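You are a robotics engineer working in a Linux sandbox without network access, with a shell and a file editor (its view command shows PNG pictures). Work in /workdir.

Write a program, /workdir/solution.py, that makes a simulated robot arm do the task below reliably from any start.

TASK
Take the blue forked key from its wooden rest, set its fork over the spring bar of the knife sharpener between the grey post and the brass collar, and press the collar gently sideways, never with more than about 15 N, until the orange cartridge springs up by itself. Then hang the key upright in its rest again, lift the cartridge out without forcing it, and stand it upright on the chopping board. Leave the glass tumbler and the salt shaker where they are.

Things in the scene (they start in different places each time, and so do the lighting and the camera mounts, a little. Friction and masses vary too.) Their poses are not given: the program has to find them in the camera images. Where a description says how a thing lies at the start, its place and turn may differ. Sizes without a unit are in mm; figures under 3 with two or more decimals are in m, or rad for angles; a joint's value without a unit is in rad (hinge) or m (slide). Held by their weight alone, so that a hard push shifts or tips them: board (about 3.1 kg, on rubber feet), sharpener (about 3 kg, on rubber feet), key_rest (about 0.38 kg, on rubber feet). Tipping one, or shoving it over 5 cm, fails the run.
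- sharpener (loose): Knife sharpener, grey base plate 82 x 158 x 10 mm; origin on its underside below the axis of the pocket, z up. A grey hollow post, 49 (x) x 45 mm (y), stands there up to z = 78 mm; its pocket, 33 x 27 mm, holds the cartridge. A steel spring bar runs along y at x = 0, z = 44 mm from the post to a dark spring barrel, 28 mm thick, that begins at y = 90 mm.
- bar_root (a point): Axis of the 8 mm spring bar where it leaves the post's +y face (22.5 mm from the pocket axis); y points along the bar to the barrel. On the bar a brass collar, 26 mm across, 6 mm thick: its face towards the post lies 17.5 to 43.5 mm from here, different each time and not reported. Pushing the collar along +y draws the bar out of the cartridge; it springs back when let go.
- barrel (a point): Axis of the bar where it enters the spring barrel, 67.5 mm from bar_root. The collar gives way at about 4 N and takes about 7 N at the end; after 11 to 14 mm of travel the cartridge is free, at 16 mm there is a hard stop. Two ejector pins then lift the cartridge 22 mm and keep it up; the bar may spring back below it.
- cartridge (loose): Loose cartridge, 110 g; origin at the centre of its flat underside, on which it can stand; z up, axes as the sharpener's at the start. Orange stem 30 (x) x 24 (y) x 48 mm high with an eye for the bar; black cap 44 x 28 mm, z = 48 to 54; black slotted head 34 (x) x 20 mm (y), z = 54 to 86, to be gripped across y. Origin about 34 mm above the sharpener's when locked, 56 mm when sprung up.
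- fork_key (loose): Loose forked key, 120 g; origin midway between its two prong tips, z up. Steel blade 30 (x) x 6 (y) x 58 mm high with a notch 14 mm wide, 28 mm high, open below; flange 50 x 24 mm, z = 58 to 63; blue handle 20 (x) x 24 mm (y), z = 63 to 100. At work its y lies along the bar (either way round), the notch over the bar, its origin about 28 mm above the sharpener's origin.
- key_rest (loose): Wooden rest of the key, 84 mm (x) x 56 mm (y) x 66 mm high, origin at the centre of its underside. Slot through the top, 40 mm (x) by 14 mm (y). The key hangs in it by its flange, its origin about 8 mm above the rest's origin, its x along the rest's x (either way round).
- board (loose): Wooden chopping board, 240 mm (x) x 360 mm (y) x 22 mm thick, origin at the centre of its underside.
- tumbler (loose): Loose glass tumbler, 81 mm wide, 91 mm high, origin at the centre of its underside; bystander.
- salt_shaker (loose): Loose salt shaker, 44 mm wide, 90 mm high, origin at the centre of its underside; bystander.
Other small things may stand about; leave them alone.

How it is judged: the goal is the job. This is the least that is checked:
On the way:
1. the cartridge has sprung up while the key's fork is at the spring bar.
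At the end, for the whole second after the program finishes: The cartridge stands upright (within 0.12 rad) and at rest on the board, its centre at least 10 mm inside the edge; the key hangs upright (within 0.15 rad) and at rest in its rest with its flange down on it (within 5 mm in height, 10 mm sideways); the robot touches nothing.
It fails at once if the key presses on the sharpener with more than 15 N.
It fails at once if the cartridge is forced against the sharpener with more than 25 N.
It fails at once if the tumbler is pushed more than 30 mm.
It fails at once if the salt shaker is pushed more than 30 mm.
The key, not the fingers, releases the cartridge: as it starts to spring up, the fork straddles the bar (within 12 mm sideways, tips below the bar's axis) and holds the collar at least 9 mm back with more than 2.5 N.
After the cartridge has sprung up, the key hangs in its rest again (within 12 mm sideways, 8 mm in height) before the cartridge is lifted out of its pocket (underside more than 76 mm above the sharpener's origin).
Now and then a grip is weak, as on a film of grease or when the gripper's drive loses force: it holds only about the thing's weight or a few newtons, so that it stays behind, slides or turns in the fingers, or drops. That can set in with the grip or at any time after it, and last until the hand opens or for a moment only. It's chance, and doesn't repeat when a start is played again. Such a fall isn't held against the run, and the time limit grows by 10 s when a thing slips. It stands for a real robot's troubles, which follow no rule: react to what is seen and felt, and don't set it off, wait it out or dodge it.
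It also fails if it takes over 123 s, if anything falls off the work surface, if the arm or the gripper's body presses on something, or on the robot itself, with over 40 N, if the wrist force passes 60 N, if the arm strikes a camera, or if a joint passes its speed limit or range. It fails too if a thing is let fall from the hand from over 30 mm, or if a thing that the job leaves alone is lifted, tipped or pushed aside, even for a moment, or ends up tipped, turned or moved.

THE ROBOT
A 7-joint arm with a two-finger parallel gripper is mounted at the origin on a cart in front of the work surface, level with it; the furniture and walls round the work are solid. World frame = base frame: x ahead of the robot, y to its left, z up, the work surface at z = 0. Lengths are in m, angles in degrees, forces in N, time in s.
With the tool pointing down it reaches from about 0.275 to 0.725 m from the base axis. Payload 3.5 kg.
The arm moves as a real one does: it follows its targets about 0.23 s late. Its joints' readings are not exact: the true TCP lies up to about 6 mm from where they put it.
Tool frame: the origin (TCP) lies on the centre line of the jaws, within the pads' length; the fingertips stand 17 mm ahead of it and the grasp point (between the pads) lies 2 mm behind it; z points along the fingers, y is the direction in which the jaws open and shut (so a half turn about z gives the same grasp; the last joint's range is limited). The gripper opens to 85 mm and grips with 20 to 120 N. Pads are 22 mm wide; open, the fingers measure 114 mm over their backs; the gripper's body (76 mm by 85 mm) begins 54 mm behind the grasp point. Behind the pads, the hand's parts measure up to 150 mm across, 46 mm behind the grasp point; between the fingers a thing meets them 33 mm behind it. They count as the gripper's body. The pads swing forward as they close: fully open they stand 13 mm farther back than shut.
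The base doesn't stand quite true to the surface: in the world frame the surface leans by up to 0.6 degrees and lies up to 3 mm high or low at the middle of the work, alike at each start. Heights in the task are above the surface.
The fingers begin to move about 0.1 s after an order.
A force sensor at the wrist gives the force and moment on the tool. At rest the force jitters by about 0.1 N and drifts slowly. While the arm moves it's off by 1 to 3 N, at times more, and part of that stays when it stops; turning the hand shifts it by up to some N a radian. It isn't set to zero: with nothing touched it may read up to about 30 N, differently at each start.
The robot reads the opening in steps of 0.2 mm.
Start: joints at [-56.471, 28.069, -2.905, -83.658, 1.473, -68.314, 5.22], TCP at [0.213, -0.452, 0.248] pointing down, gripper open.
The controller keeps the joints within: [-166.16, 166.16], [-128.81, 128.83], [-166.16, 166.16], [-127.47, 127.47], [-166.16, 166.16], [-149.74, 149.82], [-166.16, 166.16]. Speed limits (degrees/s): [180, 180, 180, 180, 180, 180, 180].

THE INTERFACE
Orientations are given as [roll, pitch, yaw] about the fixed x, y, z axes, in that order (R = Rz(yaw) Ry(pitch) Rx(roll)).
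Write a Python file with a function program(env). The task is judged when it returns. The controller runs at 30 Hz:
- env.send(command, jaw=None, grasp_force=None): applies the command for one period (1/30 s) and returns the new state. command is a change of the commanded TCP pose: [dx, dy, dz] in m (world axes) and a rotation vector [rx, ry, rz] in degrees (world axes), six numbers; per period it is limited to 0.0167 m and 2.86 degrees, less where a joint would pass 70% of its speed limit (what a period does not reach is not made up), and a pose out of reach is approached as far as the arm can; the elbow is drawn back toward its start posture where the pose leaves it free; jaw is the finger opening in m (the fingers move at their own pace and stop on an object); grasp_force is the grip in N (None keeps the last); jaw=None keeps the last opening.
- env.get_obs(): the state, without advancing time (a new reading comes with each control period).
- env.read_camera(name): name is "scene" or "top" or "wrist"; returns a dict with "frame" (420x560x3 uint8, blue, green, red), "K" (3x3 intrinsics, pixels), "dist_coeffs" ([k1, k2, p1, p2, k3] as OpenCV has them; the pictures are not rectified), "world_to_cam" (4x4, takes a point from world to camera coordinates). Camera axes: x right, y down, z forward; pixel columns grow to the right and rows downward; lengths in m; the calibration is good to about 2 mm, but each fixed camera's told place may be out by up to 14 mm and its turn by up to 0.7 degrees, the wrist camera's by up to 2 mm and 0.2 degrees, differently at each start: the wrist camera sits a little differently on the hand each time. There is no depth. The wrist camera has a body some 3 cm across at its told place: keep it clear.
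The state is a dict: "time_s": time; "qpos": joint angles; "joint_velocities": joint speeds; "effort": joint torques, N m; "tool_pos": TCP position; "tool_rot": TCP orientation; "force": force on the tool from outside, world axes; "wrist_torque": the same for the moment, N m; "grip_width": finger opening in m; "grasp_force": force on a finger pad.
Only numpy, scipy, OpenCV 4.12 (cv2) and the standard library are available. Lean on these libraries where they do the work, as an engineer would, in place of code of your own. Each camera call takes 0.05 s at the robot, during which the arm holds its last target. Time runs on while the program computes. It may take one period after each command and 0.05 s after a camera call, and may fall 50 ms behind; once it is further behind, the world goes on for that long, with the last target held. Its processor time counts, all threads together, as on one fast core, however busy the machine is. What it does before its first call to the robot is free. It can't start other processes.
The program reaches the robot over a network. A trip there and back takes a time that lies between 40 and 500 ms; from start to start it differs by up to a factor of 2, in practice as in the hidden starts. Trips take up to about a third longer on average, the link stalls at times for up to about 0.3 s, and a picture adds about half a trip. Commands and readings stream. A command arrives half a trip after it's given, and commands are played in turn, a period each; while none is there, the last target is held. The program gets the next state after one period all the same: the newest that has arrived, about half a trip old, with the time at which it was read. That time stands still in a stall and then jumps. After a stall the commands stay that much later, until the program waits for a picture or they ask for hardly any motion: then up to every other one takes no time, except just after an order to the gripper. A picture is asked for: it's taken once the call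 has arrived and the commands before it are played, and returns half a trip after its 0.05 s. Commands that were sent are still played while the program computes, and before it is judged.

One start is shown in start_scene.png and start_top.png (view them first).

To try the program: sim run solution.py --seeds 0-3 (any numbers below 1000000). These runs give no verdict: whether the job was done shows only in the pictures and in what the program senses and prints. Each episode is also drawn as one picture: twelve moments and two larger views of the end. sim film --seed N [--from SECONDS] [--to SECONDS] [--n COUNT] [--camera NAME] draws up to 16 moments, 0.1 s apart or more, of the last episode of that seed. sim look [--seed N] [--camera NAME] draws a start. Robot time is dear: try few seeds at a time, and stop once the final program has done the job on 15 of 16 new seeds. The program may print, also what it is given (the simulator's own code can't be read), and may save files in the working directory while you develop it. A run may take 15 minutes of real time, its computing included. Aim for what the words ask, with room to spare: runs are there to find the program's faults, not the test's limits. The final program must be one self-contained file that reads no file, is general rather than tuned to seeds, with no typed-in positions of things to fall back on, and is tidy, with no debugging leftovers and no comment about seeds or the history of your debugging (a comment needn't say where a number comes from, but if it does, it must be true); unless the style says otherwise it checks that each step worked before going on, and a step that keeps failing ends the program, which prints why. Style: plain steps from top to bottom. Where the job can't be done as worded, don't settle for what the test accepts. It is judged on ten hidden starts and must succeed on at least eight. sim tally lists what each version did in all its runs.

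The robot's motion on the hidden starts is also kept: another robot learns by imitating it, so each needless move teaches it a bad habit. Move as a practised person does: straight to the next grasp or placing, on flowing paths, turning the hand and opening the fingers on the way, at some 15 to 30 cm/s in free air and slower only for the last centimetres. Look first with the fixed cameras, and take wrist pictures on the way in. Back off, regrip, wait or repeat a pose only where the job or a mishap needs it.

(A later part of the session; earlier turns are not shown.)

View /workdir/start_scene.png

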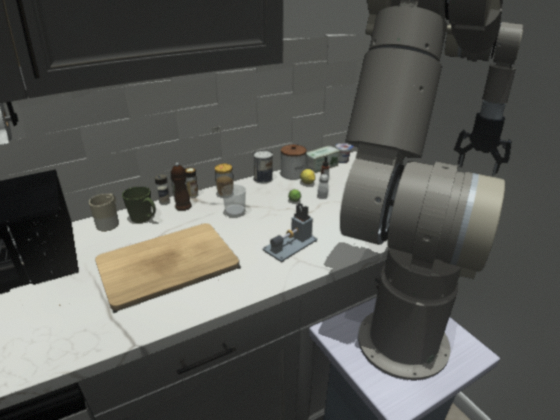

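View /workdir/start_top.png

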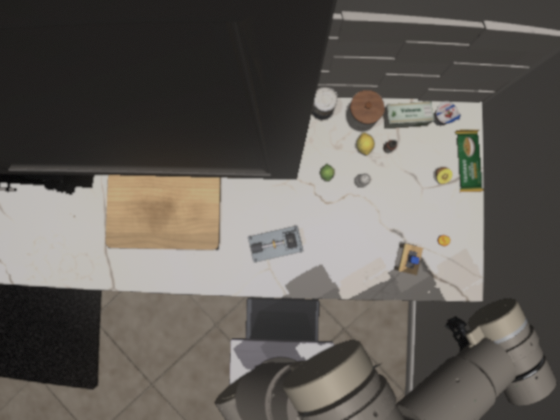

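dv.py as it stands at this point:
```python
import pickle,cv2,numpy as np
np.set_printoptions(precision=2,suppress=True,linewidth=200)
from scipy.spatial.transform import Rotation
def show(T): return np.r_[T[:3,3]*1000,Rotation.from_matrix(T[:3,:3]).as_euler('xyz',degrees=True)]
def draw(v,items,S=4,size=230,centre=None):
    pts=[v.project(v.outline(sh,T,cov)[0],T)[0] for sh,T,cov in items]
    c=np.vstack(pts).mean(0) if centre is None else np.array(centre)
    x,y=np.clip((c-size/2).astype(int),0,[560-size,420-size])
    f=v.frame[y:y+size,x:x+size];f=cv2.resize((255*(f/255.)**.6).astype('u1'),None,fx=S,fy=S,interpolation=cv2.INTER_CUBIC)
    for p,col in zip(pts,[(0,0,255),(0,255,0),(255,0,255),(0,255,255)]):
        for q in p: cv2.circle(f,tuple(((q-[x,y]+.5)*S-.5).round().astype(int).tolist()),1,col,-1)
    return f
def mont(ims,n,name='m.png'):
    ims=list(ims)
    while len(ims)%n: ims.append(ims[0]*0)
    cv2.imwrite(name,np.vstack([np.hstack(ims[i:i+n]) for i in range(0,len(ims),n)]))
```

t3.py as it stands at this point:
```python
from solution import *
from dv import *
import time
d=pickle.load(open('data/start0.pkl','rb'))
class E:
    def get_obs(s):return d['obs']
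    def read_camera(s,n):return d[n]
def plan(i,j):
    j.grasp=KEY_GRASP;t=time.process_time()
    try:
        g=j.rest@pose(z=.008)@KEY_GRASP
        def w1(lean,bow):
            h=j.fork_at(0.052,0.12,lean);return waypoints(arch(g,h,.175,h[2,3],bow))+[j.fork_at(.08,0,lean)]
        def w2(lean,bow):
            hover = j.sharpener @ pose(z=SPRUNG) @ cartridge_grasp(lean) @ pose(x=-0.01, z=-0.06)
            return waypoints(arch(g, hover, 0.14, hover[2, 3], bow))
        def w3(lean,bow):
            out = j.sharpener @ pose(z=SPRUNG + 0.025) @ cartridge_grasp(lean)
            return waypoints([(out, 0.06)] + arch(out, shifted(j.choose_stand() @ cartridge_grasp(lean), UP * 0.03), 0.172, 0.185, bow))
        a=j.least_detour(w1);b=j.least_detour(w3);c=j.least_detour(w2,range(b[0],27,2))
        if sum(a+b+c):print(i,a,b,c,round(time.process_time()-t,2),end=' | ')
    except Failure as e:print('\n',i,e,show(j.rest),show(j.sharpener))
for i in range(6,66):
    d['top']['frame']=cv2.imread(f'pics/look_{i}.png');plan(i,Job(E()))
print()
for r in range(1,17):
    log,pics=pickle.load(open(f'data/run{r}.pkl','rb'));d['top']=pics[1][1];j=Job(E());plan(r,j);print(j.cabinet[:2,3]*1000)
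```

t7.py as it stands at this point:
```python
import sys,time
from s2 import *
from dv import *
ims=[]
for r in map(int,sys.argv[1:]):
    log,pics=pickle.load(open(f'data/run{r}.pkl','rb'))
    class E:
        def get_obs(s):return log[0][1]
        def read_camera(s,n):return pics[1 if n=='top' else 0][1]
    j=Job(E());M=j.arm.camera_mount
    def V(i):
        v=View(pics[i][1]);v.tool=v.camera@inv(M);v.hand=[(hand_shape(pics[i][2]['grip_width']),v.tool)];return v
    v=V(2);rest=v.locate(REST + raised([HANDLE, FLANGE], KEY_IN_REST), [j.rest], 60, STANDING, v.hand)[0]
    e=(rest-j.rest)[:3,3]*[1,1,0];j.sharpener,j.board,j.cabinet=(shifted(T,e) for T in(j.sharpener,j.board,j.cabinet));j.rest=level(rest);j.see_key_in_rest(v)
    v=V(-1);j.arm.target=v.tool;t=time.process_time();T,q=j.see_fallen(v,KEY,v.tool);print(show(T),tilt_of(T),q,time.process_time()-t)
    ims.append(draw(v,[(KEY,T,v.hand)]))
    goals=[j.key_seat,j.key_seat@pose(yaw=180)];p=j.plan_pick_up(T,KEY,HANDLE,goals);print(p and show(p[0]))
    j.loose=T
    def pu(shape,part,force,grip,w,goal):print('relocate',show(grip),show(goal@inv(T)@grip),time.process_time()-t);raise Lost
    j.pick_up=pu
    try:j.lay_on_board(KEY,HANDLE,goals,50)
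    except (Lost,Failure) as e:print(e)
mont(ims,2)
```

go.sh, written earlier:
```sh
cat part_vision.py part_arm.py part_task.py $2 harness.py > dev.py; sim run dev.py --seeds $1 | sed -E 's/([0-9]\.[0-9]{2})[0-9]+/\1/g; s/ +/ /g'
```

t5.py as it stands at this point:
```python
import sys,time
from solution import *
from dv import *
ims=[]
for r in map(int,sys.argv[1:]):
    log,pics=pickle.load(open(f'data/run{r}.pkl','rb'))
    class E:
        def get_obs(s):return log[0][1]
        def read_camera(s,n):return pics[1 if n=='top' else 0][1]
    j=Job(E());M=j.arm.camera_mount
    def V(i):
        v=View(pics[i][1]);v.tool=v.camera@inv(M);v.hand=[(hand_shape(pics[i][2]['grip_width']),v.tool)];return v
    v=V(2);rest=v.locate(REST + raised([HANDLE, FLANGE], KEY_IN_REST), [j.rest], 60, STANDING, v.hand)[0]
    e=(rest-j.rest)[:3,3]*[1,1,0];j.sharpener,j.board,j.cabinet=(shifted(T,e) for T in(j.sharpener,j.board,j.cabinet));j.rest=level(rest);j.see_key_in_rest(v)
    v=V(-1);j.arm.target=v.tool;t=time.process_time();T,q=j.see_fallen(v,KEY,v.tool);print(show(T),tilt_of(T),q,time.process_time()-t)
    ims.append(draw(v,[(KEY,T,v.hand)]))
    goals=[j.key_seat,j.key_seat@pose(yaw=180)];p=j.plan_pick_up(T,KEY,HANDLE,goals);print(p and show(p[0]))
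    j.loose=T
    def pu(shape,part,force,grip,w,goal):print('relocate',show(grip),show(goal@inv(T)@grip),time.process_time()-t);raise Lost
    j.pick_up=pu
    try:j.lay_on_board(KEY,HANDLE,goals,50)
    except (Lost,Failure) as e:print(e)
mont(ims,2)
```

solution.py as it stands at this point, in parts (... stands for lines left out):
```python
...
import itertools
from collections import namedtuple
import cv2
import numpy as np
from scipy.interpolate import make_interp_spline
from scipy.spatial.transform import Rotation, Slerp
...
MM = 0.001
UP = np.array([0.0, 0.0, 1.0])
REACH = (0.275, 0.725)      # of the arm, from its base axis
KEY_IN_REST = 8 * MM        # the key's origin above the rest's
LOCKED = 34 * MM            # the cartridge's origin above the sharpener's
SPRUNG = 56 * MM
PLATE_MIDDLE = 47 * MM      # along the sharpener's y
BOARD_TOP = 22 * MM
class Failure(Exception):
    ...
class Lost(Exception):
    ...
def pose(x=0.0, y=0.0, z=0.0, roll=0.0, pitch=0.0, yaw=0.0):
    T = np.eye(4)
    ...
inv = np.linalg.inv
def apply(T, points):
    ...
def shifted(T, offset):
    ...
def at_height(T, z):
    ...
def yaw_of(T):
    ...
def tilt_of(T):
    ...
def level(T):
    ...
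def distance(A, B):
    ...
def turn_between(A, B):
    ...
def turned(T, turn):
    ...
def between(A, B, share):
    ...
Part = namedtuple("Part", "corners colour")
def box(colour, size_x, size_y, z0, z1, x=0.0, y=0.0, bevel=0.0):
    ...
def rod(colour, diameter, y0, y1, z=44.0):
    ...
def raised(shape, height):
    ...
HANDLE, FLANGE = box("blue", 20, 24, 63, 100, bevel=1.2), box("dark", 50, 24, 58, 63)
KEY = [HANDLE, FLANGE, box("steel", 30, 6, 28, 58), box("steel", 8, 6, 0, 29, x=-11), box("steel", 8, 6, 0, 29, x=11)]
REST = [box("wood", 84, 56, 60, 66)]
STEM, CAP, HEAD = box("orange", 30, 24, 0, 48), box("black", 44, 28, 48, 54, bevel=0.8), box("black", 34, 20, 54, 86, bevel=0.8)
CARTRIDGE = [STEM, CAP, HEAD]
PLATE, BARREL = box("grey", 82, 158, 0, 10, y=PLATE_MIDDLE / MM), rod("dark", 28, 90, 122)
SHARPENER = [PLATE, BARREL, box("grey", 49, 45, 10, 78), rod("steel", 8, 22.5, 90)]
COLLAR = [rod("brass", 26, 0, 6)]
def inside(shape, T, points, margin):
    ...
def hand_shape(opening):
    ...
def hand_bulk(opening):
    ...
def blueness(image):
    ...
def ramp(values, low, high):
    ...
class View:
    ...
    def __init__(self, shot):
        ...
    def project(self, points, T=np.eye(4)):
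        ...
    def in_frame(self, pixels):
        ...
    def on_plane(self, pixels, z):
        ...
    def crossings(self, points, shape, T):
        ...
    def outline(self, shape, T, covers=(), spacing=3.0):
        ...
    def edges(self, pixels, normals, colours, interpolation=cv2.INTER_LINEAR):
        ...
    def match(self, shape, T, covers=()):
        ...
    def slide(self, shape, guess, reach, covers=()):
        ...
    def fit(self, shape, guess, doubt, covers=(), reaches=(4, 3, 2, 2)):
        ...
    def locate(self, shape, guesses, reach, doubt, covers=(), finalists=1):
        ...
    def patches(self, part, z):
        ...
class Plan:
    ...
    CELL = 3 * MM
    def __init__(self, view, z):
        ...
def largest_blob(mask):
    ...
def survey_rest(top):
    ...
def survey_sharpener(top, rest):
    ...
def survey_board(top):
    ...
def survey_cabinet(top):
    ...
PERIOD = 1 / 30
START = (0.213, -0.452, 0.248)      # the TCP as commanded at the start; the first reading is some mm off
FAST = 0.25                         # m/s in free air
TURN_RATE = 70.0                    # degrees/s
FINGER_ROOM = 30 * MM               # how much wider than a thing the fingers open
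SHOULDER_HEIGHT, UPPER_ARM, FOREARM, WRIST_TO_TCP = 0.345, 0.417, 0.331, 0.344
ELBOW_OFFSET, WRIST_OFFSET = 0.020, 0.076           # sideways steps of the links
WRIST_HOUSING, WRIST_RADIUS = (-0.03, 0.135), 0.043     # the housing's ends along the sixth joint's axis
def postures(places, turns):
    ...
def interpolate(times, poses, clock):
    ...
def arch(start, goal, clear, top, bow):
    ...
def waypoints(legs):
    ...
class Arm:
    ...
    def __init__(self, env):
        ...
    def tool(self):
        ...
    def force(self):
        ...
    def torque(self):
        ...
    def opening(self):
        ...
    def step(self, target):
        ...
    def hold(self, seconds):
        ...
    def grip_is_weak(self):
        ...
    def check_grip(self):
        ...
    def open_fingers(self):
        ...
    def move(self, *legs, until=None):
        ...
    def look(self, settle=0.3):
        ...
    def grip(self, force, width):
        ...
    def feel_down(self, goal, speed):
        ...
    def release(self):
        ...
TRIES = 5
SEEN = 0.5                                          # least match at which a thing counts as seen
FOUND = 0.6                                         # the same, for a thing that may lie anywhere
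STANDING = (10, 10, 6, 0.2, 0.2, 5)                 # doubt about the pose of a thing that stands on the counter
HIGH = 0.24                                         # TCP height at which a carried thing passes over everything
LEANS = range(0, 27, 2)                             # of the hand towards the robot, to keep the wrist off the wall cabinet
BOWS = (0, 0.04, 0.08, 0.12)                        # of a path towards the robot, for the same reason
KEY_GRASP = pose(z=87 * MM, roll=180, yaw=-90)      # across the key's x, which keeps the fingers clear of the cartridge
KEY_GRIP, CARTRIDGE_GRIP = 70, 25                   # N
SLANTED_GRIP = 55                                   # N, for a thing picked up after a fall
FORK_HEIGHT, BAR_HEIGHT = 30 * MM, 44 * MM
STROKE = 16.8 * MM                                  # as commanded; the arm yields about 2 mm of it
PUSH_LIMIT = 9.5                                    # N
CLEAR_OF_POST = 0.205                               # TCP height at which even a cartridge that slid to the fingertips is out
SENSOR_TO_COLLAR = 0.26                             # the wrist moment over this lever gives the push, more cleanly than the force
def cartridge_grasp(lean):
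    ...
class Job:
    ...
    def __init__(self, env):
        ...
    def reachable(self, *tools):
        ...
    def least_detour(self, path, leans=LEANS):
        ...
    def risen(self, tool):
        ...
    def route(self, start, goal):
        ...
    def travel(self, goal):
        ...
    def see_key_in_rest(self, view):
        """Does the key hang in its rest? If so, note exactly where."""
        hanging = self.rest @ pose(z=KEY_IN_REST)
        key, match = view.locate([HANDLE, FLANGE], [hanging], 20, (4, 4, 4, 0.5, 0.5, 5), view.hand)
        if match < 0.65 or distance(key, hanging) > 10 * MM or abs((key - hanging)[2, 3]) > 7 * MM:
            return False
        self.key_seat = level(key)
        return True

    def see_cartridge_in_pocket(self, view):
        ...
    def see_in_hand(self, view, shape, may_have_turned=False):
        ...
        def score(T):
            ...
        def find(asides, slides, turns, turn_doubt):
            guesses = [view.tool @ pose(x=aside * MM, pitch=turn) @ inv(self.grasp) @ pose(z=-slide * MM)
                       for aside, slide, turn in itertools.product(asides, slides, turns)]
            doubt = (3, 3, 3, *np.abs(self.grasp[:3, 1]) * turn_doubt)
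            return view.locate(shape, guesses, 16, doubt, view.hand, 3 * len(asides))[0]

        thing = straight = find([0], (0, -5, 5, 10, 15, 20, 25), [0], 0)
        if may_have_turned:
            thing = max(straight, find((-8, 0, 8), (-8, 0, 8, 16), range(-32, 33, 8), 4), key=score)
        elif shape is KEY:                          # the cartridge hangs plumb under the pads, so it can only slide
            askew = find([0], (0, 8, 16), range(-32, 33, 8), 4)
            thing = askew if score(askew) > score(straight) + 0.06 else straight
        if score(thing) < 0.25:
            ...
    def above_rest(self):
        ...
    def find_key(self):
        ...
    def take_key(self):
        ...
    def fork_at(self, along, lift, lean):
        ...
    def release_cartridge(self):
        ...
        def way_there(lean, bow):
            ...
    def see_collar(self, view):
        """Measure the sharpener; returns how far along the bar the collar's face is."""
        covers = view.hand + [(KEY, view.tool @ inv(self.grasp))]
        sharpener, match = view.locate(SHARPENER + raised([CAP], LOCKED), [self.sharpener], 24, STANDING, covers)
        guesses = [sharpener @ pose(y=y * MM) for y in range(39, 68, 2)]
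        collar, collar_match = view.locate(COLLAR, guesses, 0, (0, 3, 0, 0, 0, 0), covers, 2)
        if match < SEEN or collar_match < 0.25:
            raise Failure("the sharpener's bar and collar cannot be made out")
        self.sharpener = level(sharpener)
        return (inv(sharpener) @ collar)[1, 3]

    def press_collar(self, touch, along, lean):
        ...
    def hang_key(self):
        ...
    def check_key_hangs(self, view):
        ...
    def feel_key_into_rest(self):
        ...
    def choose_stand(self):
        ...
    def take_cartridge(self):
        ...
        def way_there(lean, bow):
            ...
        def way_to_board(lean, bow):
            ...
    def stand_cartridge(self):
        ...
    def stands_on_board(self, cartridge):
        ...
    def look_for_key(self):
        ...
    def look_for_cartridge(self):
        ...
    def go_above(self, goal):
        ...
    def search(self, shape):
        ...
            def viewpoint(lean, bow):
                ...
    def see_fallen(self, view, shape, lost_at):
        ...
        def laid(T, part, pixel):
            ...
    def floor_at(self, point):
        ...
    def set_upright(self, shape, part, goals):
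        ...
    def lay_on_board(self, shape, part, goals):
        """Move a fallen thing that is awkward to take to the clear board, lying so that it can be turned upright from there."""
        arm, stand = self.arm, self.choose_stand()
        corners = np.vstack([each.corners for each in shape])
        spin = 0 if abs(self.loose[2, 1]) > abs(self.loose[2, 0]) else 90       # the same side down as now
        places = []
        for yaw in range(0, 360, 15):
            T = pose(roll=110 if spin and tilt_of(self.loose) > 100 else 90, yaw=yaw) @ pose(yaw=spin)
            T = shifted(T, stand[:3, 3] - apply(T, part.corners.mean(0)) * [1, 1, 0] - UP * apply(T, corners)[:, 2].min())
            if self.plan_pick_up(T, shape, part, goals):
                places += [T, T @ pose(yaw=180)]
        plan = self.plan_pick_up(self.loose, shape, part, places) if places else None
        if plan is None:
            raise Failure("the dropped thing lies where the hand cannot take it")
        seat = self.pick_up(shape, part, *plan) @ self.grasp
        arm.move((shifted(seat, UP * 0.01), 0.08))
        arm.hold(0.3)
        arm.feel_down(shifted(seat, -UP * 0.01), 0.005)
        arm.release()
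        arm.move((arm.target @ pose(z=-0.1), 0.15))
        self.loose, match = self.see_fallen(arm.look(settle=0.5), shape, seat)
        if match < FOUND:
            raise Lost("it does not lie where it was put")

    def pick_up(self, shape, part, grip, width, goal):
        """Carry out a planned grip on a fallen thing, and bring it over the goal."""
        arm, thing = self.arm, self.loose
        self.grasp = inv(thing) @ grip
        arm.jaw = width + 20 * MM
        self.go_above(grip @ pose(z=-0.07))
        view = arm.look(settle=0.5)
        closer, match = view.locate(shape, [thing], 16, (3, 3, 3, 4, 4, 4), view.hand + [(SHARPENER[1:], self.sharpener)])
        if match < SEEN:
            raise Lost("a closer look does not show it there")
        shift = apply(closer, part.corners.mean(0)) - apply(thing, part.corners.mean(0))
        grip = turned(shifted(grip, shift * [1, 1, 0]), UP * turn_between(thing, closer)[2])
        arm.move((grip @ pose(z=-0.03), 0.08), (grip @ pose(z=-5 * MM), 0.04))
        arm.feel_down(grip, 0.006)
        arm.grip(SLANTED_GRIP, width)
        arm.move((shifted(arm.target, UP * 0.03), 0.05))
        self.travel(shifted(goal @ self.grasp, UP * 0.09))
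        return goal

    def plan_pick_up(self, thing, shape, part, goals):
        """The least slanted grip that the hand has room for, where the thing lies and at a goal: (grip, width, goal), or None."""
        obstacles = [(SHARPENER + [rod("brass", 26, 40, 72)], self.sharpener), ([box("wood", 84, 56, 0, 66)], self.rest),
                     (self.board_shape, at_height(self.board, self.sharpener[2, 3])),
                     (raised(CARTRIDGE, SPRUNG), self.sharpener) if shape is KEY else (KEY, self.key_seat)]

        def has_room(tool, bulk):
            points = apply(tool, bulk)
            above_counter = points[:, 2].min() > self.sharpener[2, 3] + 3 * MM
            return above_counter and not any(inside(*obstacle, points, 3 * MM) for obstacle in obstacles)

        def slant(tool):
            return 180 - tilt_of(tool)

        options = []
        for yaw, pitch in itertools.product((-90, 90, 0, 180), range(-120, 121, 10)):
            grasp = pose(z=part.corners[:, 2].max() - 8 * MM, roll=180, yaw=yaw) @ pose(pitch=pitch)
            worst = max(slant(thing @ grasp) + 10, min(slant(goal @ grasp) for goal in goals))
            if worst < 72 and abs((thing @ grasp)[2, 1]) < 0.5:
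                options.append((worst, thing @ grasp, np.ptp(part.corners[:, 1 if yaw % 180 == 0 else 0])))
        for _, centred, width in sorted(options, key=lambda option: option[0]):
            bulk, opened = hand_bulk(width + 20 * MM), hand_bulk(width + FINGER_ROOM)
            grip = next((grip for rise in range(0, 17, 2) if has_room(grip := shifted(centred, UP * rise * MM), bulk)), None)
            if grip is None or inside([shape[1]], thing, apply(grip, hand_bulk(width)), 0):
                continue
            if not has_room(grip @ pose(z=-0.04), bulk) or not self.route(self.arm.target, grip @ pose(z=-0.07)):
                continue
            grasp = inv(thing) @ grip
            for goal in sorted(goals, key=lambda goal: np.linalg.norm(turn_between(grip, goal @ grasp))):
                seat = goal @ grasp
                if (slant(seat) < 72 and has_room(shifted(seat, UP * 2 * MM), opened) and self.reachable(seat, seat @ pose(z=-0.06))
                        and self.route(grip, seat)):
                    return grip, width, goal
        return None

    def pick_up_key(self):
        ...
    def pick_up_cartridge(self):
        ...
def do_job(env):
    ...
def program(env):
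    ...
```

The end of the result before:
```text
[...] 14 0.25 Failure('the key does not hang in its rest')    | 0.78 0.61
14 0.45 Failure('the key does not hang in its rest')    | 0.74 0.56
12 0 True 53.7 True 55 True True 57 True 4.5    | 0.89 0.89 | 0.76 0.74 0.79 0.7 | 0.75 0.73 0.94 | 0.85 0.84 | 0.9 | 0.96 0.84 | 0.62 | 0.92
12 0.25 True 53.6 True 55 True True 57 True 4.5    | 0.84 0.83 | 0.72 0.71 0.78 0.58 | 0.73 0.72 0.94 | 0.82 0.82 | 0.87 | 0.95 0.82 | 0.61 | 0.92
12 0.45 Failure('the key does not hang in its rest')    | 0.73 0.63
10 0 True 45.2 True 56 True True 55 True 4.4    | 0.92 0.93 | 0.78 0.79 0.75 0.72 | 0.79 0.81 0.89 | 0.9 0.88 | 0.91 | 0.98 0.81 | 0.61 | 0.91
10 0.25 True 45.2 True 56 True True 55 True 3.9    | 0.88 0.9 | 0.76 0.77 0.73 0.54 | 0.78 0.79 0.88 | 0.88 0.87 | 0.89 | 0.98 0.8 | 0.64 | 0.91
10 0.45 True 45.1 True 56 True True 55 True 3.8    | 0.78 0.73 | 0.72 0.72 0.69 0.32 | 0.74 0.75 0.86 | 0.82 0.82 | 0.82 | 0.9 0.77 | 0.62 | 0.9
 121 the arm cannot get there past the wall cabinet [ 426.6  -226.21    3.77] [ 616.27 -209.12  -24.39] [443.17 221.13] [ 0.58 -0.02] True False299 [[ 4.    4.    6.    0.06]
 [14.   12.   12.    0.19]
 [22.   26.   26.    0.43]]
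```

```bash
cd /workdir && cat > t12.py <<'E'
from solution import *
from dv import *
def glare(f,k,sig=40):
    f=f.astype('f4');b=cv2.GaussianBlur(f,(0,0),sig);return np.clip(f*(1-k)+k*b*1.15,0,255).astype('u1')
ims=[]
for r,ii in [(14,(3,4,5)),(26,(3,4,5)),(8,(3,4,5)),(25,(3,4,5,8,9,10)),(4,(3,4,5)),(20,(3,))]:
  log,pics=pickle.load(open(f'data/run{r}.pkl','rb'))
  class E:
    def get_obs(s):return log[0][1]
    def read_camera(s,n):return pics[1 if n=='top' else 0][1]
  for k in (0,.25):
    j=Job(E());a=j.arm;j.grasp=KEY_GRASP;o=[]
    for i in ii:
        if i==8:j.grasp=KEY_GRASP
        p=pics[i];v=View({**p[1],'frame':glare(p[1]['frame'],k)});v.tool=v.camera@inv(a.camera_mount);v.camera=v.tool@a.camera_correction@a.camera_mount;v.hand=[(hand_shape(p[2]['grip_width']),v.tool)]
        R=[];_l=v.locate
        def loc(*x):t=_l(*x);R.append(t[0]);return t
        v.locate=loc
        s=j.see_in_hand(v,KEY);sc=[round((v.match(KEY[:2],T,v.hand)+v.match(KEY,T,v.hand))/2,2) for T in R]
        print(r,k,i,s,show(j.grasp)[[1,2,4]],sc,show(inv(R[1])@v.tool)[[1,2,4]],round(p[2]['grasp_force']))
        if r==14 and k==0:ims.append(draw(v,[(KEY,R[0],v.hand),(KEY,R[1],v.hand)],size=160))
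mont(ims,3)
log,pics=pickle.load(open('data/run21.pkl','rb'));j=Job(E());a=j.arm
for i in (2,14,15):
    p=pics[i];v=View(p[1]);v.tool=v.camera@inv(a.camera_mount);v.hand=[(hand_shape(p[2]['grip_width']),v.tool)]
    rest=v.locate(REST,[j.rest],60,STANDING,v.hand)[0];print(i,v.locate([HANDLE, FLANGE], [rest@pose(z=.008)], 20, (4, 4, 4, 0.5, 0.5, 5), v.hand)[1])
E
python3 t12.py
```

View /workdir/m.png

```text
14 0 3 True [-1.89 89.19  0.  ] [0.73, 0.78] [-3.31 90.84  1.39] 68
14 0 4 False [-3.28 90.85  1.85] [0.72, 0.78] [-3.28 90.85  1.85] 68
14 0 5 True [-3.83 91.69  1.85] [0.79, 0.78] [-3.25 91.17  1.14] 68
14 0.25 3 True [-1.74 88.93  0.  ] [0.6, 0.67] [-2.94 90.41  1.13] 68
14 0.25 4 True [-1.21 88.32  0.  ] [0.63, 0.68] [-3.   90.52  1.69] 68
14 0.25 5 True [-1.69 89.15  0.  ] [0.65, 0.67] [-2.45 90.06  0.7 ] 68
26 0 3 True [-1.09 85.59  0.  ] [0.58, 0.63] [-1.43 85.96  0.48] 69
26 0 4 True [-0.91 85.45  0.  ] [0.84, 0.82] [-2.95 88.    2.23] 69
26 0 5 True [-0.97 85.57  0.  ] [0.75, 0.8] [-2.49 87.59  1.39] 69
26 0.25 3 True [-1.52 86.6   0.  ] [0.57, 0.6] [-1.41 85.94  0.49] 69
26 0.25 4 True [-1.13 85.92  0.  ] [0.78, 0.77] [-2.94 87.98  2.25] 69
26 0.25 5 True [-0.93 85.54  0.  ] [0.66, 0.72] [-2.32 87.39  1.25] 69
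8 0 3 True [-0.11 87.6   0.  ] [0.61, 0.62] [-1.01 88.76  0.86] 68
8 0 4 True [-0.59 88.68  0.  ] [0.78, 0.77] [-2.06 90.25  1.97] 68
8 0 5 True [-0.7  88.76  0.  ] [0.89, 0.87] [-1.83 89.91  1.35] 68
8 0.25 3 True [-0.05 87.52  0.  ] [0.59, 0.6] [-0.97 88.7   0.83] 68
8 0.25 4 True [-0.79 88.92  0.  ] [0.76, 0.75] [-2.02 90.2   1.88] 68
8 0.25 5 True [-0.66 88.68  0.  ] [0.87, 0.85] [-1.82 89.91  1.35] 68
25 0 3 True [-1.5  88.18  0.  ] [0.48, 0.48] [-2.2  89.09  0.61] 68
25 0 4 False [-1.7  88.96 14.95] [0.74, 0.84] [-1.7  88.96 14.95] 12
25 0 5 True [-1.08 88.72 14.95] [0.79, 0.79] [-1.36 88.92 15.27] 12
25 0 8 True [-0.67 86.43  0.  ] [0.8, 0.81] [-2.59 88.75  2.08] 68
25 0 9 True [ 0.01 85.42  0.  ] [0.83, 0.85] [-2.4  88.54  2.1 ] 68
25 0 10 True [-0.15 85.66  0.  ] [0.85, 0.87] [-2.2  88.33  1.75] 68
25 0.25 3 True [-1.5  88.17  0.  ] [0.45, 0.45] [-2.2  89.1   0.63] 68
25 0.25 4 False [-1.72 88.97 14.94] [0.72, 0.82] [-1.72 88.97 14.94] 12
25 0.25 5 True [-1.03 88.67 14.94] [0.78, 0.78] [-1.29 88.87 15.24] 12
25 0.25 8 True [-0.83 86.67  0.  ] [0.77, 0.8] [-2.63 88.8   2.09] 68
25 0.25 9 True [-0.3  85.86  0.  ] [0.79, 0.83] [-2.4  88.53  2.13] 68
25 0.25 10 True [-0.15 85.66  0.  ] [0.79, 0.84] [-2.16 88.26  1.74] 68
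4 0 3 True [-1.55 85.43  0.  ] [0.49, 0.49] [-2.36 86.42  0.75] 68
4 0 4 True [-1.58 85.61  0.  ] [0.82, 0.82] [-3.78 88.35  2.06] 68
4 0 5 True [-2.47 87.18  0.  ] [0.85, 0.87] [-3.79 88.35  1.87] 68
4 0.25 3 True [-1.53 85.39  0.  ] [0.45, 0.46] [-2.41 86.49  0.78] 68
4 0.25 4 True [-1.63 85.67  0.  ] [0.79, 0.8] [-3.73 88.3   1.97] 68
4 0.25 5 True [-2.41 87.11  0.  ] [0.82, 0.83] [-3.82 88.39  1.95] 68
20 0 3 True [-2.52 89.29  0.  ] [0.37, 0.38] [-3.49 90.34  1.06] 0
20 0.25 3 True [-2.5  89.28  0.  ] [0.35, 0.35] [-3.78 90.59  1.48] 0
2 0.9058411121368408
14 0.17956149578094482
15 0.33251750469207764
```

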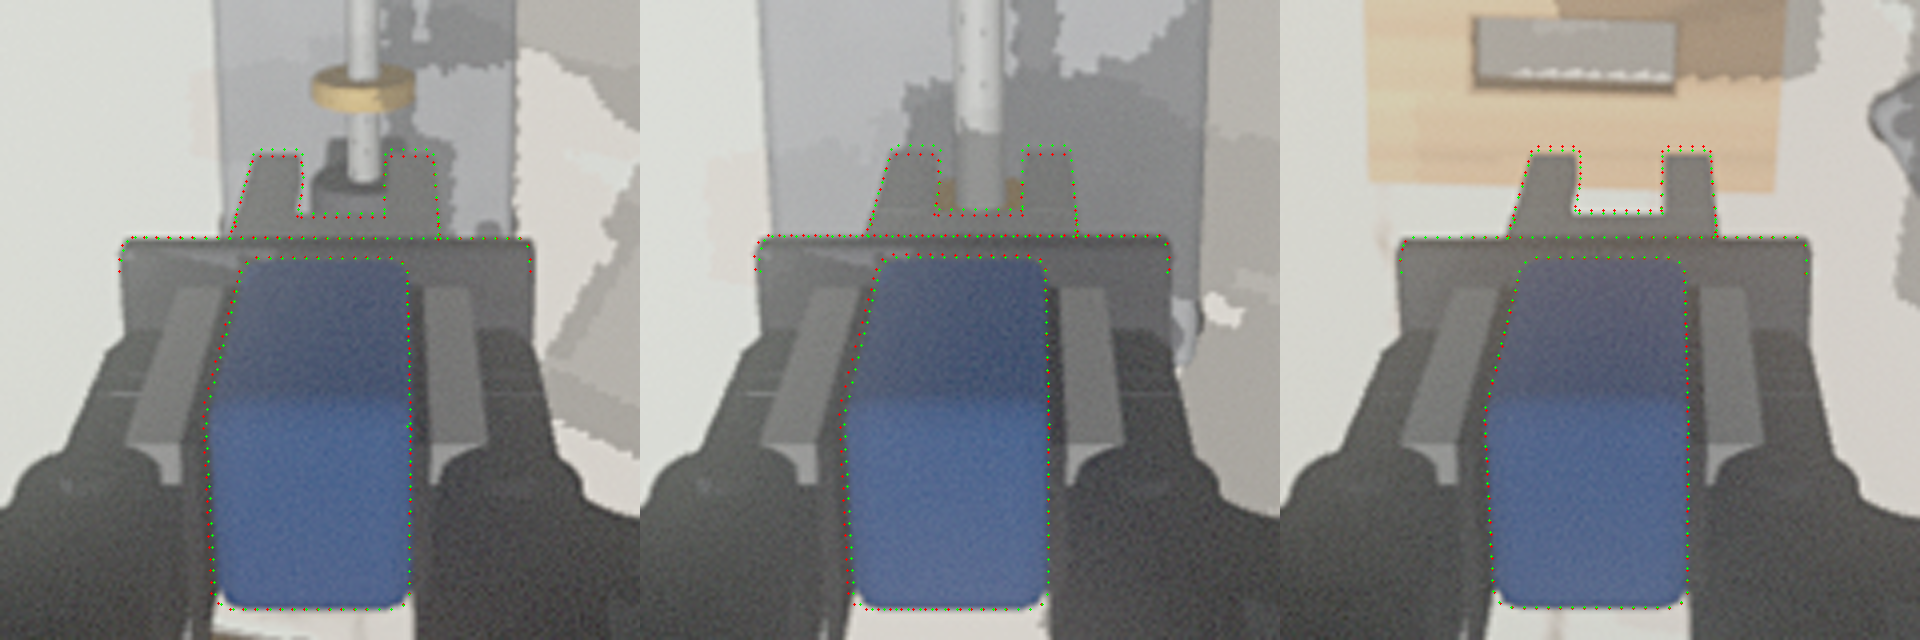

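```bash
cd /workdir && python3 - <<'E'
def edit(f,pairs):
    s=open(f).read()
    for a,b in pairs:
        assert s.count(a)==1,a
        s=s.replace(a,b)
    open(f,'w').write(s)
edit('part_task.py',[
('''            thing = askew if score(askew) > score(straight) + 0.06 else straight
''','''            if score(askew) > score(straight) + 0.06 and np.linalg.norm(turn_between(straight, askew)) > 3.5:
                thing = askew
'''),
("if match < 0.65 or distance(key","if match < SEEN or distance(key"),
("collar_match < 0.25","collar_match < 0.2"),
])
E
cat part_vision.py part_arm.py part_task.py > solution.py; python3 t11.py | cut -c1-90; python3 t3.py | tail -4; sh go.sh 106
```

```text
24 0 True 42.7 True 57 True True 56 True -3.2    | 0.91 0.91 | 0.8 0.81 0.79 0.64 | 0.82 0
24 0.25 True 42.7 True 57 True True 56 False -11.9    | 0.87 0.86 | 0.78 0.79 0.77 0.49 | 
24 0.45 True 42.7 True 57 True True 56 False -6.7    | 0.77 0.69 | 0.7 0.72 0.74 0.29 | 0.
26 0 True 62.8 True 58 True True 56 True 0.5    | 0.83 0.8 | 0.8 0.76 0.72 0.56 | 0.77 0.7
26 0.25 True 62.7 True 58 True True 56 True 0.3    | 0.77 0.64 | 0.76 0.7 0.7 0.34 | 0.7 0
26 0.45 Failure("the sharpener's bar and collar cannot be made out")    | 0.72 0.57 | 0.64
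22 0 True 58.8 True 57 True True 56 StopIteration()    | 0.92 0.93 | 0.76 0.77 0.76 0.58 |
22 0.25 True 58.7 True 58 True True 56 StopIteration()    | 0.89 0.9 | 0.75 0.76 0.75 0.4 
22 0.45 True 58.7 True 58 True True 56 StopIteration()    | 0.79 0.71 | 0.7 0.71 0.73 0.23
25 0 True 43.0 True 57 True True 58 True 0.2    | 0.87 0.85 | 0.77 0.77 0.72 0.58 | 0.78 0
25 0.25 True 43.1 True 57 True True 58 True 0.3    | 0.8 0.72 | 0.72 0.73 0.68 0.41 | 0.74
25 0.45 True 43.1 True 57 True True 58 True -0.2    | 0.74 0.58 | 0.64 0.64 0.61 0.26 | 0.
14 0 True 62.4 True 55 True True 59 False 6.1    | 0.83 0.74 | 0.73 0.76 0.75 0.42 | 0.69 
14 0.25 True 62.3 True 55 True True 59 False 6.1    | 0.78 0.61 | 0.64 0.67 0.69 0.26 | 0.
14 0.45 Failure("the sharpener's bar and collar cannot be made out")    | 0.74 0.56 | 0.52
12 0 True 53.7 True 55 True True 57 True 4.5    | 0.89 0.89 | 0.76 0.74 0.79 0.7 | 0.75 0.
12 0.25 True 53.6 True 55 True True 57 True 4.5    | 0.84 0.83 | 0.72 0.71 0.78 0.58 | 0.7
12 0.45 True 53.5 True 55 True True 57 True 4.6    | 0.73 0.63 | 0.63 0.63 0.74 0.38 | 0.6
10 0 True 45.2 True 56 True True 55 True 4.4    | 0.92 0.93 | 0.78 0.79 0.75 0.72 | 0.79 0
10 0.25 True 45.2 True 56 True True 55 True 3.9    | 0.88 0.9 | 0.76 0.77 0.73 0.54 | 0.78
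10 0.45 True 45.1 True 56 True True 55 True 3.8    | 0.78 0.73 | 0.72 0.72 0.69 0.32 | 0.7
13 (8, 0) (4, 0) (10, 0) 0.1 | [581.03 -26.8 ]
[594.33 -18.01]
15 (22, 0) (12, 0.12) (12, 0) 0.3 | [588.5   -4.74]
[579.65 -25.84]
seed 106: ran (34.21 s, 0.99 s of it while the program computed)
 peaks (forces smoothed over 0.04 s; joint_speed as a share of its limit): {'wrist_N': 15.38, 'joint_speed': 0.38}
 printed:
 [3.4] see_key_in_rest (True, ([ 0.2, 0.3, 5.8, 0. , 0. , -0.2]), 0.8)
 [5.6] least_detour (22, 0)
 [8.2] see_in_hand (True, ([ 0. , 1.6, 0.4, 0. , 0. , -0. ]), [0.81, 0.76])
 [8.2] see_collar (62.8, ([ 630.4, -215.9, 0.8, 0. , 0. , -2.2]), [0.72, 0.57])
 [13.3] see_in_hand (True, ([ 0. , -0.4, 0.8, 0. , 0. , 0. ]), [0.76, 0.75])
 [13.3] see_cartridge_in_pocket (([-2.8, -1.3, 58.5, -1.2, 0.1, -0. ]), 0.91)
 [16.7] see_in_hand (True, ([-0. , -0.3, 0.5, 0. , 0. , -0. ]), [0.79, 0.8])
 [19.4] see_key_in_rest (True, ([ 0.7, 0.9, 6.6, 0. , 0. , -0.5]), 0.82)
 The cartridge has sprung up and the key hangs in its rest.
 [19.4] least_detour (10, 0.12)
 [19.4] least_detour (10, 0)
 [22.4] see_cartridge_in_pocket (([-2.5, -0.4, 57.3, 0.1, -0.6, -0.3]), 0.83)
 [28.0] see_in_hand (True, ([-3. , 0. , 0.5, 0. , 0. , -0. ]), [0.76, 0.44])
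 [32.6] stand_cartridge (([-2.3, -1. , -2.7, 0.2, -0.3, 0.2]), 0.85)
 The cartridge stands on the board.
 saved run 27
seed 106 drawn, picture: /workdir/pics/film_40_106.png
1 run
```

```bash
cd /workdir && cat >> trace.py <<'E'
_wrap('pick_up',lambda s,r,a,b:Q[-1])
E
(cat inj_base.py; echo "WHEN=lambda j,a: j.sprung and j.stand is not None and distance(a.target,j.stand)<.1") > injB.py; sh go.sh 105 injB.py | tail -22;  sh go.sh 3 injA.py | tail -32
```

```text
 [28.6] plan_pick_up None
 [28.6] plan_pick_up None
 [28.6] plan_pick_up None
 [28.6] plan_pick_up None
 [28.6] plan_pick_up None
 [28.6] plan_pick_up (([ 475. , 274.7, 49.1, -180. , -40. , -90. ]), (0.02), ([ 473. , 263.2, 101.1, 180. , 50. , -119.6]))
 [28.6] plan_pick_up (([ 472.9, 274.4, 49.1, -180. , -40. , -75. ]), (0.02), ([ 473. , 263.2, 101.1, 180. , 50. , -119.6]))
 [28.6] plan_pick_up (([ 471. , 273.6, 49.1, -180. , -40. , -60. ]), (0.02), ([ 473. , 263.2, 101.1, 180. , 50. , -119.6]))
 [28.6] plan_pick_up (([ 469.4, 272.3, 49.1, -180. , -40. , -45. ]), (0.02), ([ 473. , 263.2, 101.1, 180. , 50. , -119.6]))
 [28.6] plan_pick_up (([ 468.1, 270.7, 49.1, -180. , -40. , -30. ]), (0.02), ([ 473. , 263.2, 101.1, 180. , 50. , -119.6]))
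 [28.6] plan_pick_up (([ 467.3, 268.8, 47.1, -180. , -20. , -15. ]), (0.02), ([ 474. , 264.9, 101.1, 180. , 70. , -119.6]))
 [28.6] plan_pick_up (([ 467. , 266.7, 47.1, -180. , -20. , -0. ]), (0.02), ([ 474. , 264.9, 101.1, 180. , 70. , -119.6]))
 [28.6] plan_pick_up None
 [28.6] plan_pick_up None
 [28.6] plan_pick_up (([ 469.4, 261. , 47.1, -180. , -20. , 45. ]), (0.02), ([474. , 268.4, 101.1, 180. , 70. , 120.4]))
 [28.6] plan_pick_up (([ 471. , 259.8, 49.1, -180. , -40. , 60. ]), (0.02), ([473. , 270.1, 101.1, 180. , 50. , 120.4]))
 [28.6] plan_pick_up (([ 472.9, 259. , 49.1, -180. , -40. , 75. ]), (0.02), ([473. , 270.1, 101.1, 180. , 50. , 120.4]))
 [28.6] plan_pick_up None
 Stopped: the dropped thing lies where the hand cannot take it.
 saved run 28
seed 105 drawn, picture: /workdir/pics/film_41_105.png
1 run
 [9.1] plan_pick_up (([ 458. , 317.2, 48. , -180. , 40. , 150. ]), (0.02), ([ 543.3, -410.1, 99.8, 180. , -50. , -89.4]))
 [9.1] plan_pick_up (([ 456.9, 314.7, 48. , -180. , 40. , 165. ]), (0.02), ([ 543.3, -410.1, 99.8, 180. , -50. , -89.4]))
 [9.1] plan_pick_up None
 [9.1] plan_pick_up None
 [9.1] plan_pick_up None
 [9.1] plan_pick_up None
 [9.1] plan_pick_up (([ 461.8, 302.9, 48. , -180. , 40. , -120. ]), (0.02), ([ 543.3, -410.1, 99.8, 180. , -50. , -89.4]))
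 [9.1] plan_pick_up (([ 464.3, 301.9, 48. , -180. , 40. , -105. ]), (0.02), ([ 543.3, -410.1, 99.8, 180. , -50. , -89.4]))
 [9.1] plan_pick_up (([ 385.4, -245.2, 24.8, -177.7, -4.4, -43.2]), (0.02), ([ 460.6, 319.1, 46. , -180. , 0. , -45. ]))
 [24.6] pick_up 0.78
 [30.6] see_fallen (([ 525.4, 256.4, 34.8, 90.1, 1.6, -134.9]), 0.85)
 [30.6] plan_pick_up (([460.2, 321.4, 48.6, 177.9, 40.1, 133.8]), (0.02), ([ 542.9, -410.1, 99.8, 180. , -50. , -89.4]))
 [46.0] pick_up 0.82
 [46.5] see_in_hand (False, ([-0.4, -3.2, -4.8, 0.6, 0. , 0. ]), [0.77, 0.78])
 [59.9] see_key_in_rest (True, ([0.1, 2.8, 7.4, 0. , 0. , 0.8]), 0.89)
 [61.8] least_detour (2, 0)
 [64.7] see_in_hand (True, ([ 0. , 0.7, 1. , -0. , 0. , -0. ]), [0.76, 0.75])
 [64.7] see_collar (39.8, ([ 491.6, -191.7, 1. , 0. , 0. , 3.7]), [0.74, 0.79])
 [69.9] see_in_hand (True, ([ 0. , 0.4, -0.8, -0. , 0. , -0. ]), [0.73, 0.75])
 [69.9] see_cartridge_in_pocket (([-1.2, 3.1, 56.7, 1.4, -0.9, 0.2]), 0.81)
 [73.4] see_in_hand (True, ([ 0. , -0.1, 0.1, -0. , 0. , 0. ]), [0.85, 0.85])
 [76.1] see_key_in_rest (True, ([-0. , 2. , 8.4, 0. , 0. , 0.6]), 0.91)
 The cartridge has sprung up and the key hangs in its rest.
 [76.1] least_detour (2, 0)
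 [76.1] least_detour (2, 0)
 [78.8] see_cartridge_in_pocket (([-1.6, -1.3, 54.5, -0.5, -0.3, 0.3]), 0.97)
 [84.5] see_in_hand (True, ([-2.5, 0. , 1.5, -0. , 0. , 0. ]), [0.81, 0.62])
 [89.0] stand_cartridge (([-1.5, -0.8, -2.2, 0.1, -1. , 0.1]), 0.94)
 The cartridge stands on the board.
 saved run 29
seed 3 drawn, picture: /workdir/pics/film_42_3.png
1 run
```

View /workdir/pics/film_41_105.png

```bash
cd /workdir && sed -i 's/def pu(shape,part,force,/def pu(shape,part,/; s/goals,50)/goals)/' t8.py t5.py; python3 t8.py 28
```

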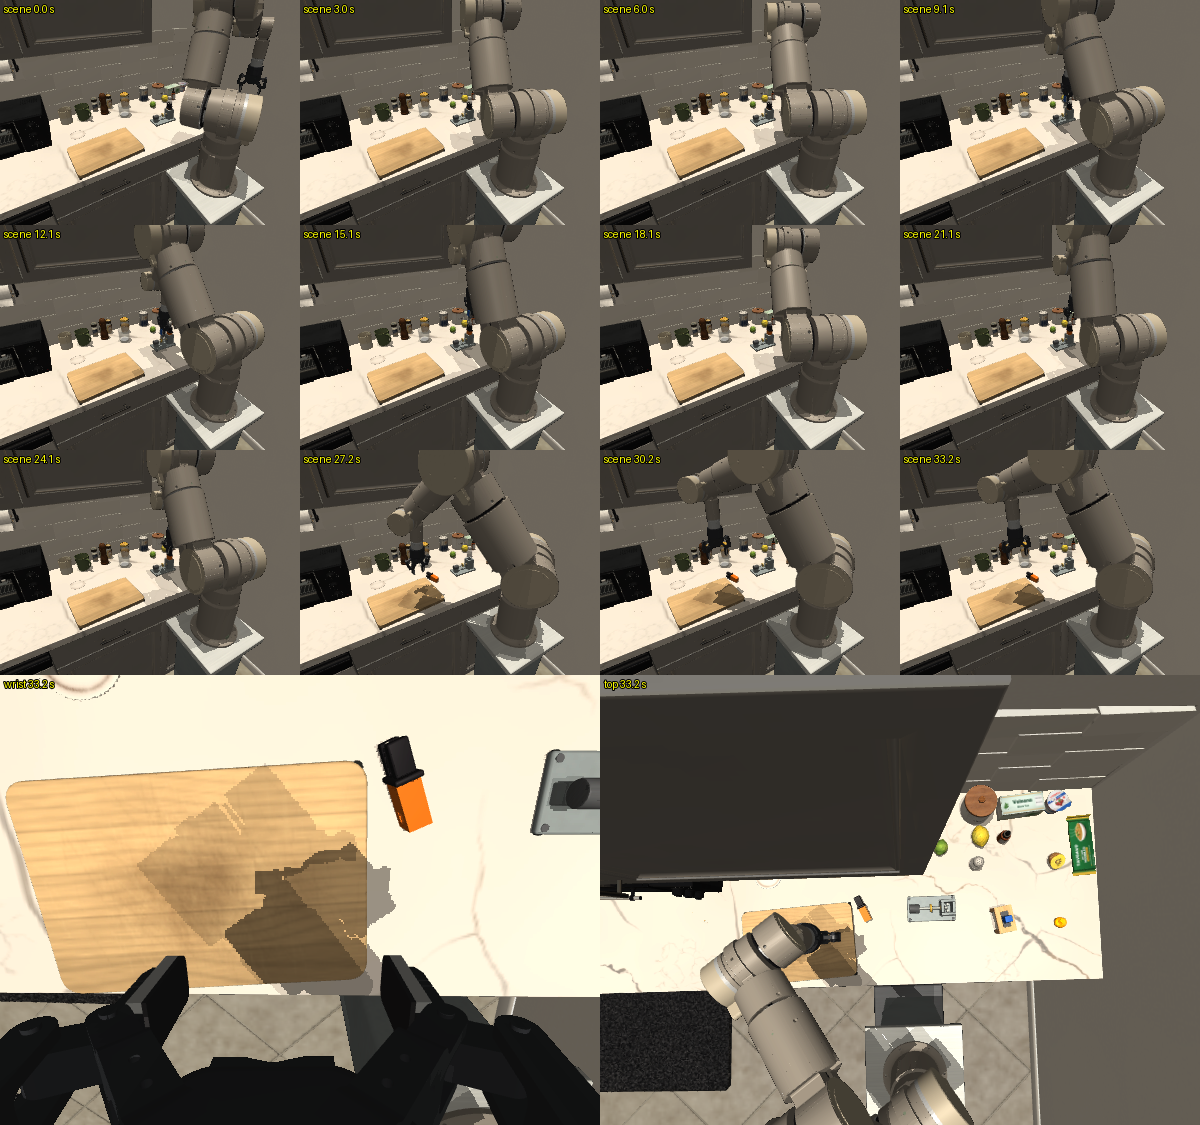

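```text
[579.35 -28.82   0.     0.     0.     0.  ]
52.225882760903204 [549.05 -44.82 606.28] 15.3917
[array([387.82, 111.11])] [array([374.23,  72.8 ]), array([513.72, 101.29]), array([541.5 , 104.25]), array([269.5 , 178.23])]
[ 506.19  137.45   15.39    7.66  -82.11 -163.27] 0.9308032393455505 0.9116520539999997
None 1.032826837
the dropped thing lies where the hand cannot take it
```

```bash
cd /workdir && python3 - <<'E'
def edit(f,pairs):
    s=open(f).read()
    for a,b in pairs:
        assert s.count(a)==1,a
        s=s.replace(a,b)
    open(f,'w').write(s)
edit('part_task.py',[
('''        plan = self.plan_pick_up(self.loose, shape, part, places) if places else None
''','''        plan = self.plan_pick_up(self.loose, shape, part, places)
        if plan is None and shape is CARTRIDGE:
            plan = self.plan_pick_up(self.loose, shape, part := STEM, places)
'''),
("pose(z=part.corners[:, 2].max() - 8 * MM, roll=180, yaw=yaw)","pose(z=part.corners[:, 2].mean() + 9 * MM, roll=180, yaw=yaw)"),
("min(slant(goal @ grasp) for goal in goals))","min((slant(goal @ grasp) for goal in goals), default=180))"),
])
E
cat part_vision.py part_arm.py part_task.py > solution.py; python3 t8.py 28|tail -3; python3 t8.py 22 | tail -3; python3 t5.py 17 19
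```

```text
[ 506.19  137.45   15.39    7.66  -82.11 -163.27] 0.9308032393455505 1.041867119
None 1.2243238350000003
the dropped thing lies where the hand cannot take it
[ 509.23 -236.23   27.27  177.17  -39.08   81.61] 0.8357147030000001
relocate [ 509.23 -236.23   23.27 -177.81   -0.88 -100.21] [ 469.15  140.38   43.99 -180.      0.   -105.  ] 7.257233853999999

[ 477.2  -119.18  240.3  -180.     -0.05  -85.59] 179.9514392245459 0.0 1.089360634
None
the dropped thing lies where the hand cannot take it
[ 337.36 -258.16   45.44 -179.13  -69.61    3.52] 110.386912298741 0.842086911201477 1.0587312989999997
None
relocate [ 421.93 -251.58   21.92  179.7    -0.39 -175.66] [464.93 320.01  44.09 180.     0.   -75.  ] 3.541467795999999
```

```bash
cd /workdir && cat > t13.py <<'E'
exec(open('t8.py').read().split("  goals=")[0])
shape=CARTRIDGE;thing=T;self=j
obstacles = [(SHARPENER + [rod("brass", 26, 40, 72)], self.sharpener),(self.board_shape, at_height(self.board, self.sharpener[2, 3]))]
print(show(j.board),j.board_shape[0].corners.max(0),show(j.sharpener))
for part in (HEAD,STEM):
 for yaw,pitch in itertools.product((-90, 90, 0, 180), range(-120, 121, 10)):
    g=thing@pose(z=part.corners[:, 2].mean() + 9 * MM, roll=180, yaw=yaw) @ pose(pitch=pitch)
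    if 180-tilt_of(g)<62 and abs(g[2,1])<.5:
        w=np.ptp(part.corners[:, 1 if yaw % 180 == 0 else 0]);P=apply(shifted(g,UP*.008),hand_bulk(w+.02))
        print(part.colour,yaw,pitch,show(g),round(P[:,2].min()*1e3),[inside(*o,P,.003) for o in obstacles],inside([shape[1]], thing, apply(g, hand_bulk(w)), 0),bool(j.route(j.arm.target,g@pose(z=-.07))))
E
python3 t13.py 28
```

```text
[579.35 -28.82   0.     0.     0.     0.  ]
52.225882760903204 [549.05 -44.82 606.28] 15.3917
[array([387.82, 111.11])] [array([374.23,  72.8 ]), array([513.72, 101.29]), array([541.5 , 104.25]), array([269.5 , 178.23])]
[ 506.19  137.45   15.39    7.66  -82.11 -163.27] 0.9308032393455505 0.6411081449999996
[437.19 358.21   0.     0.     0.     3.43] [0.12 0.18 0.02] [ 535.07 -123.7     0.      0.      0.     -0.45]
black 0 -120 [ 577.43  169.85   26.14 -178.67   37.82 -154.87] 12 [False, True] True False
black 0 -110 [ 577.43  169.85   26.14 -178.81   27.82 -155.13] 12 [False, True] True False
black 0 -100 [ 577.43  169.85   26.14 -178.9    17.82 -155.35] 13 [False, True] False False
black 0 -90 [ 577.43  169.85   26.14 -178.94    7.82 -155.54] 14 [False, True] False False
black 0 -80 [ 577.43  169.85   26.14 -178.95   -2.17 -155.73] 15 [False, True] False False
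black 0 -70 [ 577.43  169.85   26.14 -178.93  -12.17 -155.91] 13 [False, True] False False
black 0 -60 [ 577.43  169.85   26.14 -178.87  -22.17 -156.12] 12 [False, True] False False
black 0 -50 [ 577.43  169.85   26.14 -178.76  -32.17 -156.35] 12 [False, True] False False
black 0 -40 [ 577.43  169.85   26.14 -178.59  -42.17 -156.64] 12 [False, True] False False
black 0 -30 [ 577.43  169.85   26.14 -178.29  -52.16 -157.04] 13 [False, True] False False
black 180 30 [577.43 169.85  26.14 178.29  52.16  22.96] 13 [False, True] False False
black 180 40 [577.43 169.85  26.14 178.59  42.17  23.36] 12 [False, True] False False
black 180 50 [577.43 169.85  26.14 178.76  32.17  23.65] 12 [False, True] False False
black 180 60 [577.43 169.85  26.14 178.87  22.17  23.88] 12 [False, True] False False
black 180 70 [577.43 169.85  26.14 178.93  12.17  24.09] 13 [False, True] False False
black 180 80 [577.43 169.85  26.14 178.95   2.17  24.27] 15 [False, True] False False
black 180 90 [577.43 169.85  26.14 178.94  -7.82  24.46] 14 [False, True] False False
black 180 100 [577.43 169.85  26.14 178.9  -17.82  24.65] 13 [False, True] False True
black 180 110 [577.43 169.85  26.14 178.81 -27.82  24.87] 12 [False, True] True False
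black 180 120 [577.43 169.85  26.14 178.67 -37.82  25.13] 12 [False, True] True False
orange 0 -120 [ 535.95  150.98   19.88 -178.67   37.82 -154.87] 6 [False, True] True False
orange 0 -110 [ 535.95  150.98   19.88 -178.81   27.82 -155.13] 6 [False, True] True False
orange 0 -100 [ 535.95  150.98   19.88 -178.9    17.82 -155.35] 7 [False, True] False False
orange 0 -90 [ 535.95  150.98   19.88 -178.94    7.82 -155.54] 8 [False, True] False False
orange 0 -80 [ 535.95  150.98   19.88 -178.95   -2.17 -155.73] 9 [False, True] True False
orange 0 -70 [ 535.95  150.98   19.88 -178.93  -12.17 -155.91] 7 [False, True] True False
orange 0 -60 [ 535.95  150.98   19.88 -178.87  -22.17 -156.12] 6 [False, True] True False
orange 0 -50 [ 535.95  150.98   19.88 -178.76  -32.17 -156.35] 6 [False, True] True False
orange 0 -40 [ 535.95  150.98   19.88 -178.59  -42.17 -156.64] 6 [False, True] True False
orange 0 -30 [ 535.95  150.98   19.88 -178.29  -52.16 -157.04] 7 [False, True] True False
orange 180 30 [535.95 150.98  19.88 178.29  52.16  22.96] 7 [False, True] True False
orange 180 40 [535.95 150.98  19.88 178.59  42.17  23.36] 6 [False, True] True False
orange 180 50 [535.95 150.98  19.88 178.76  32.17  23.65] 6 [False, True] True False
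orange 180 60 [535.95 150.98  19.88 178.87  22.17  23.88] 6 [False, True] True False
orange 180 70 [535.95 150.98  19.88 178.93  12.17  24.09] 7 [False, True] True False
orange 180 80 [535.95 150.98  19.88 178.95   2.17  24.27] 9 [False, True] True False
orange 180 90 [535.95 150.98  19.88 178.94  -7.82  24.46] 8 [False, True] False True
orange 180 100 [535.95 150.98  19.88 178.9  -17.82  24.65] 7 [False, True] False True
orange 180 110 [535.95 150.98  19.88 178.81 -27.82  24.87] 6 [False, True] True False
orange 180 120 [535.95 150.98  19.88 178.67 -37.82  25.13] 6 [False, True] True False
```

```bash
cd /workdir && for w in 14 10; do sed "s/width + 20 \* MM/width + $w * MM/" solution.py > s2.py; sed 's/from solution/from s2/' t8.py > t7.py; python3 t7.py 28 | tail -2; done
```

```text
None 0.9492114229999999
the dropped thing lies where the hand cannot take it
None 0.8940487769999999
the dropped thing lies where the hand cannot take it
```

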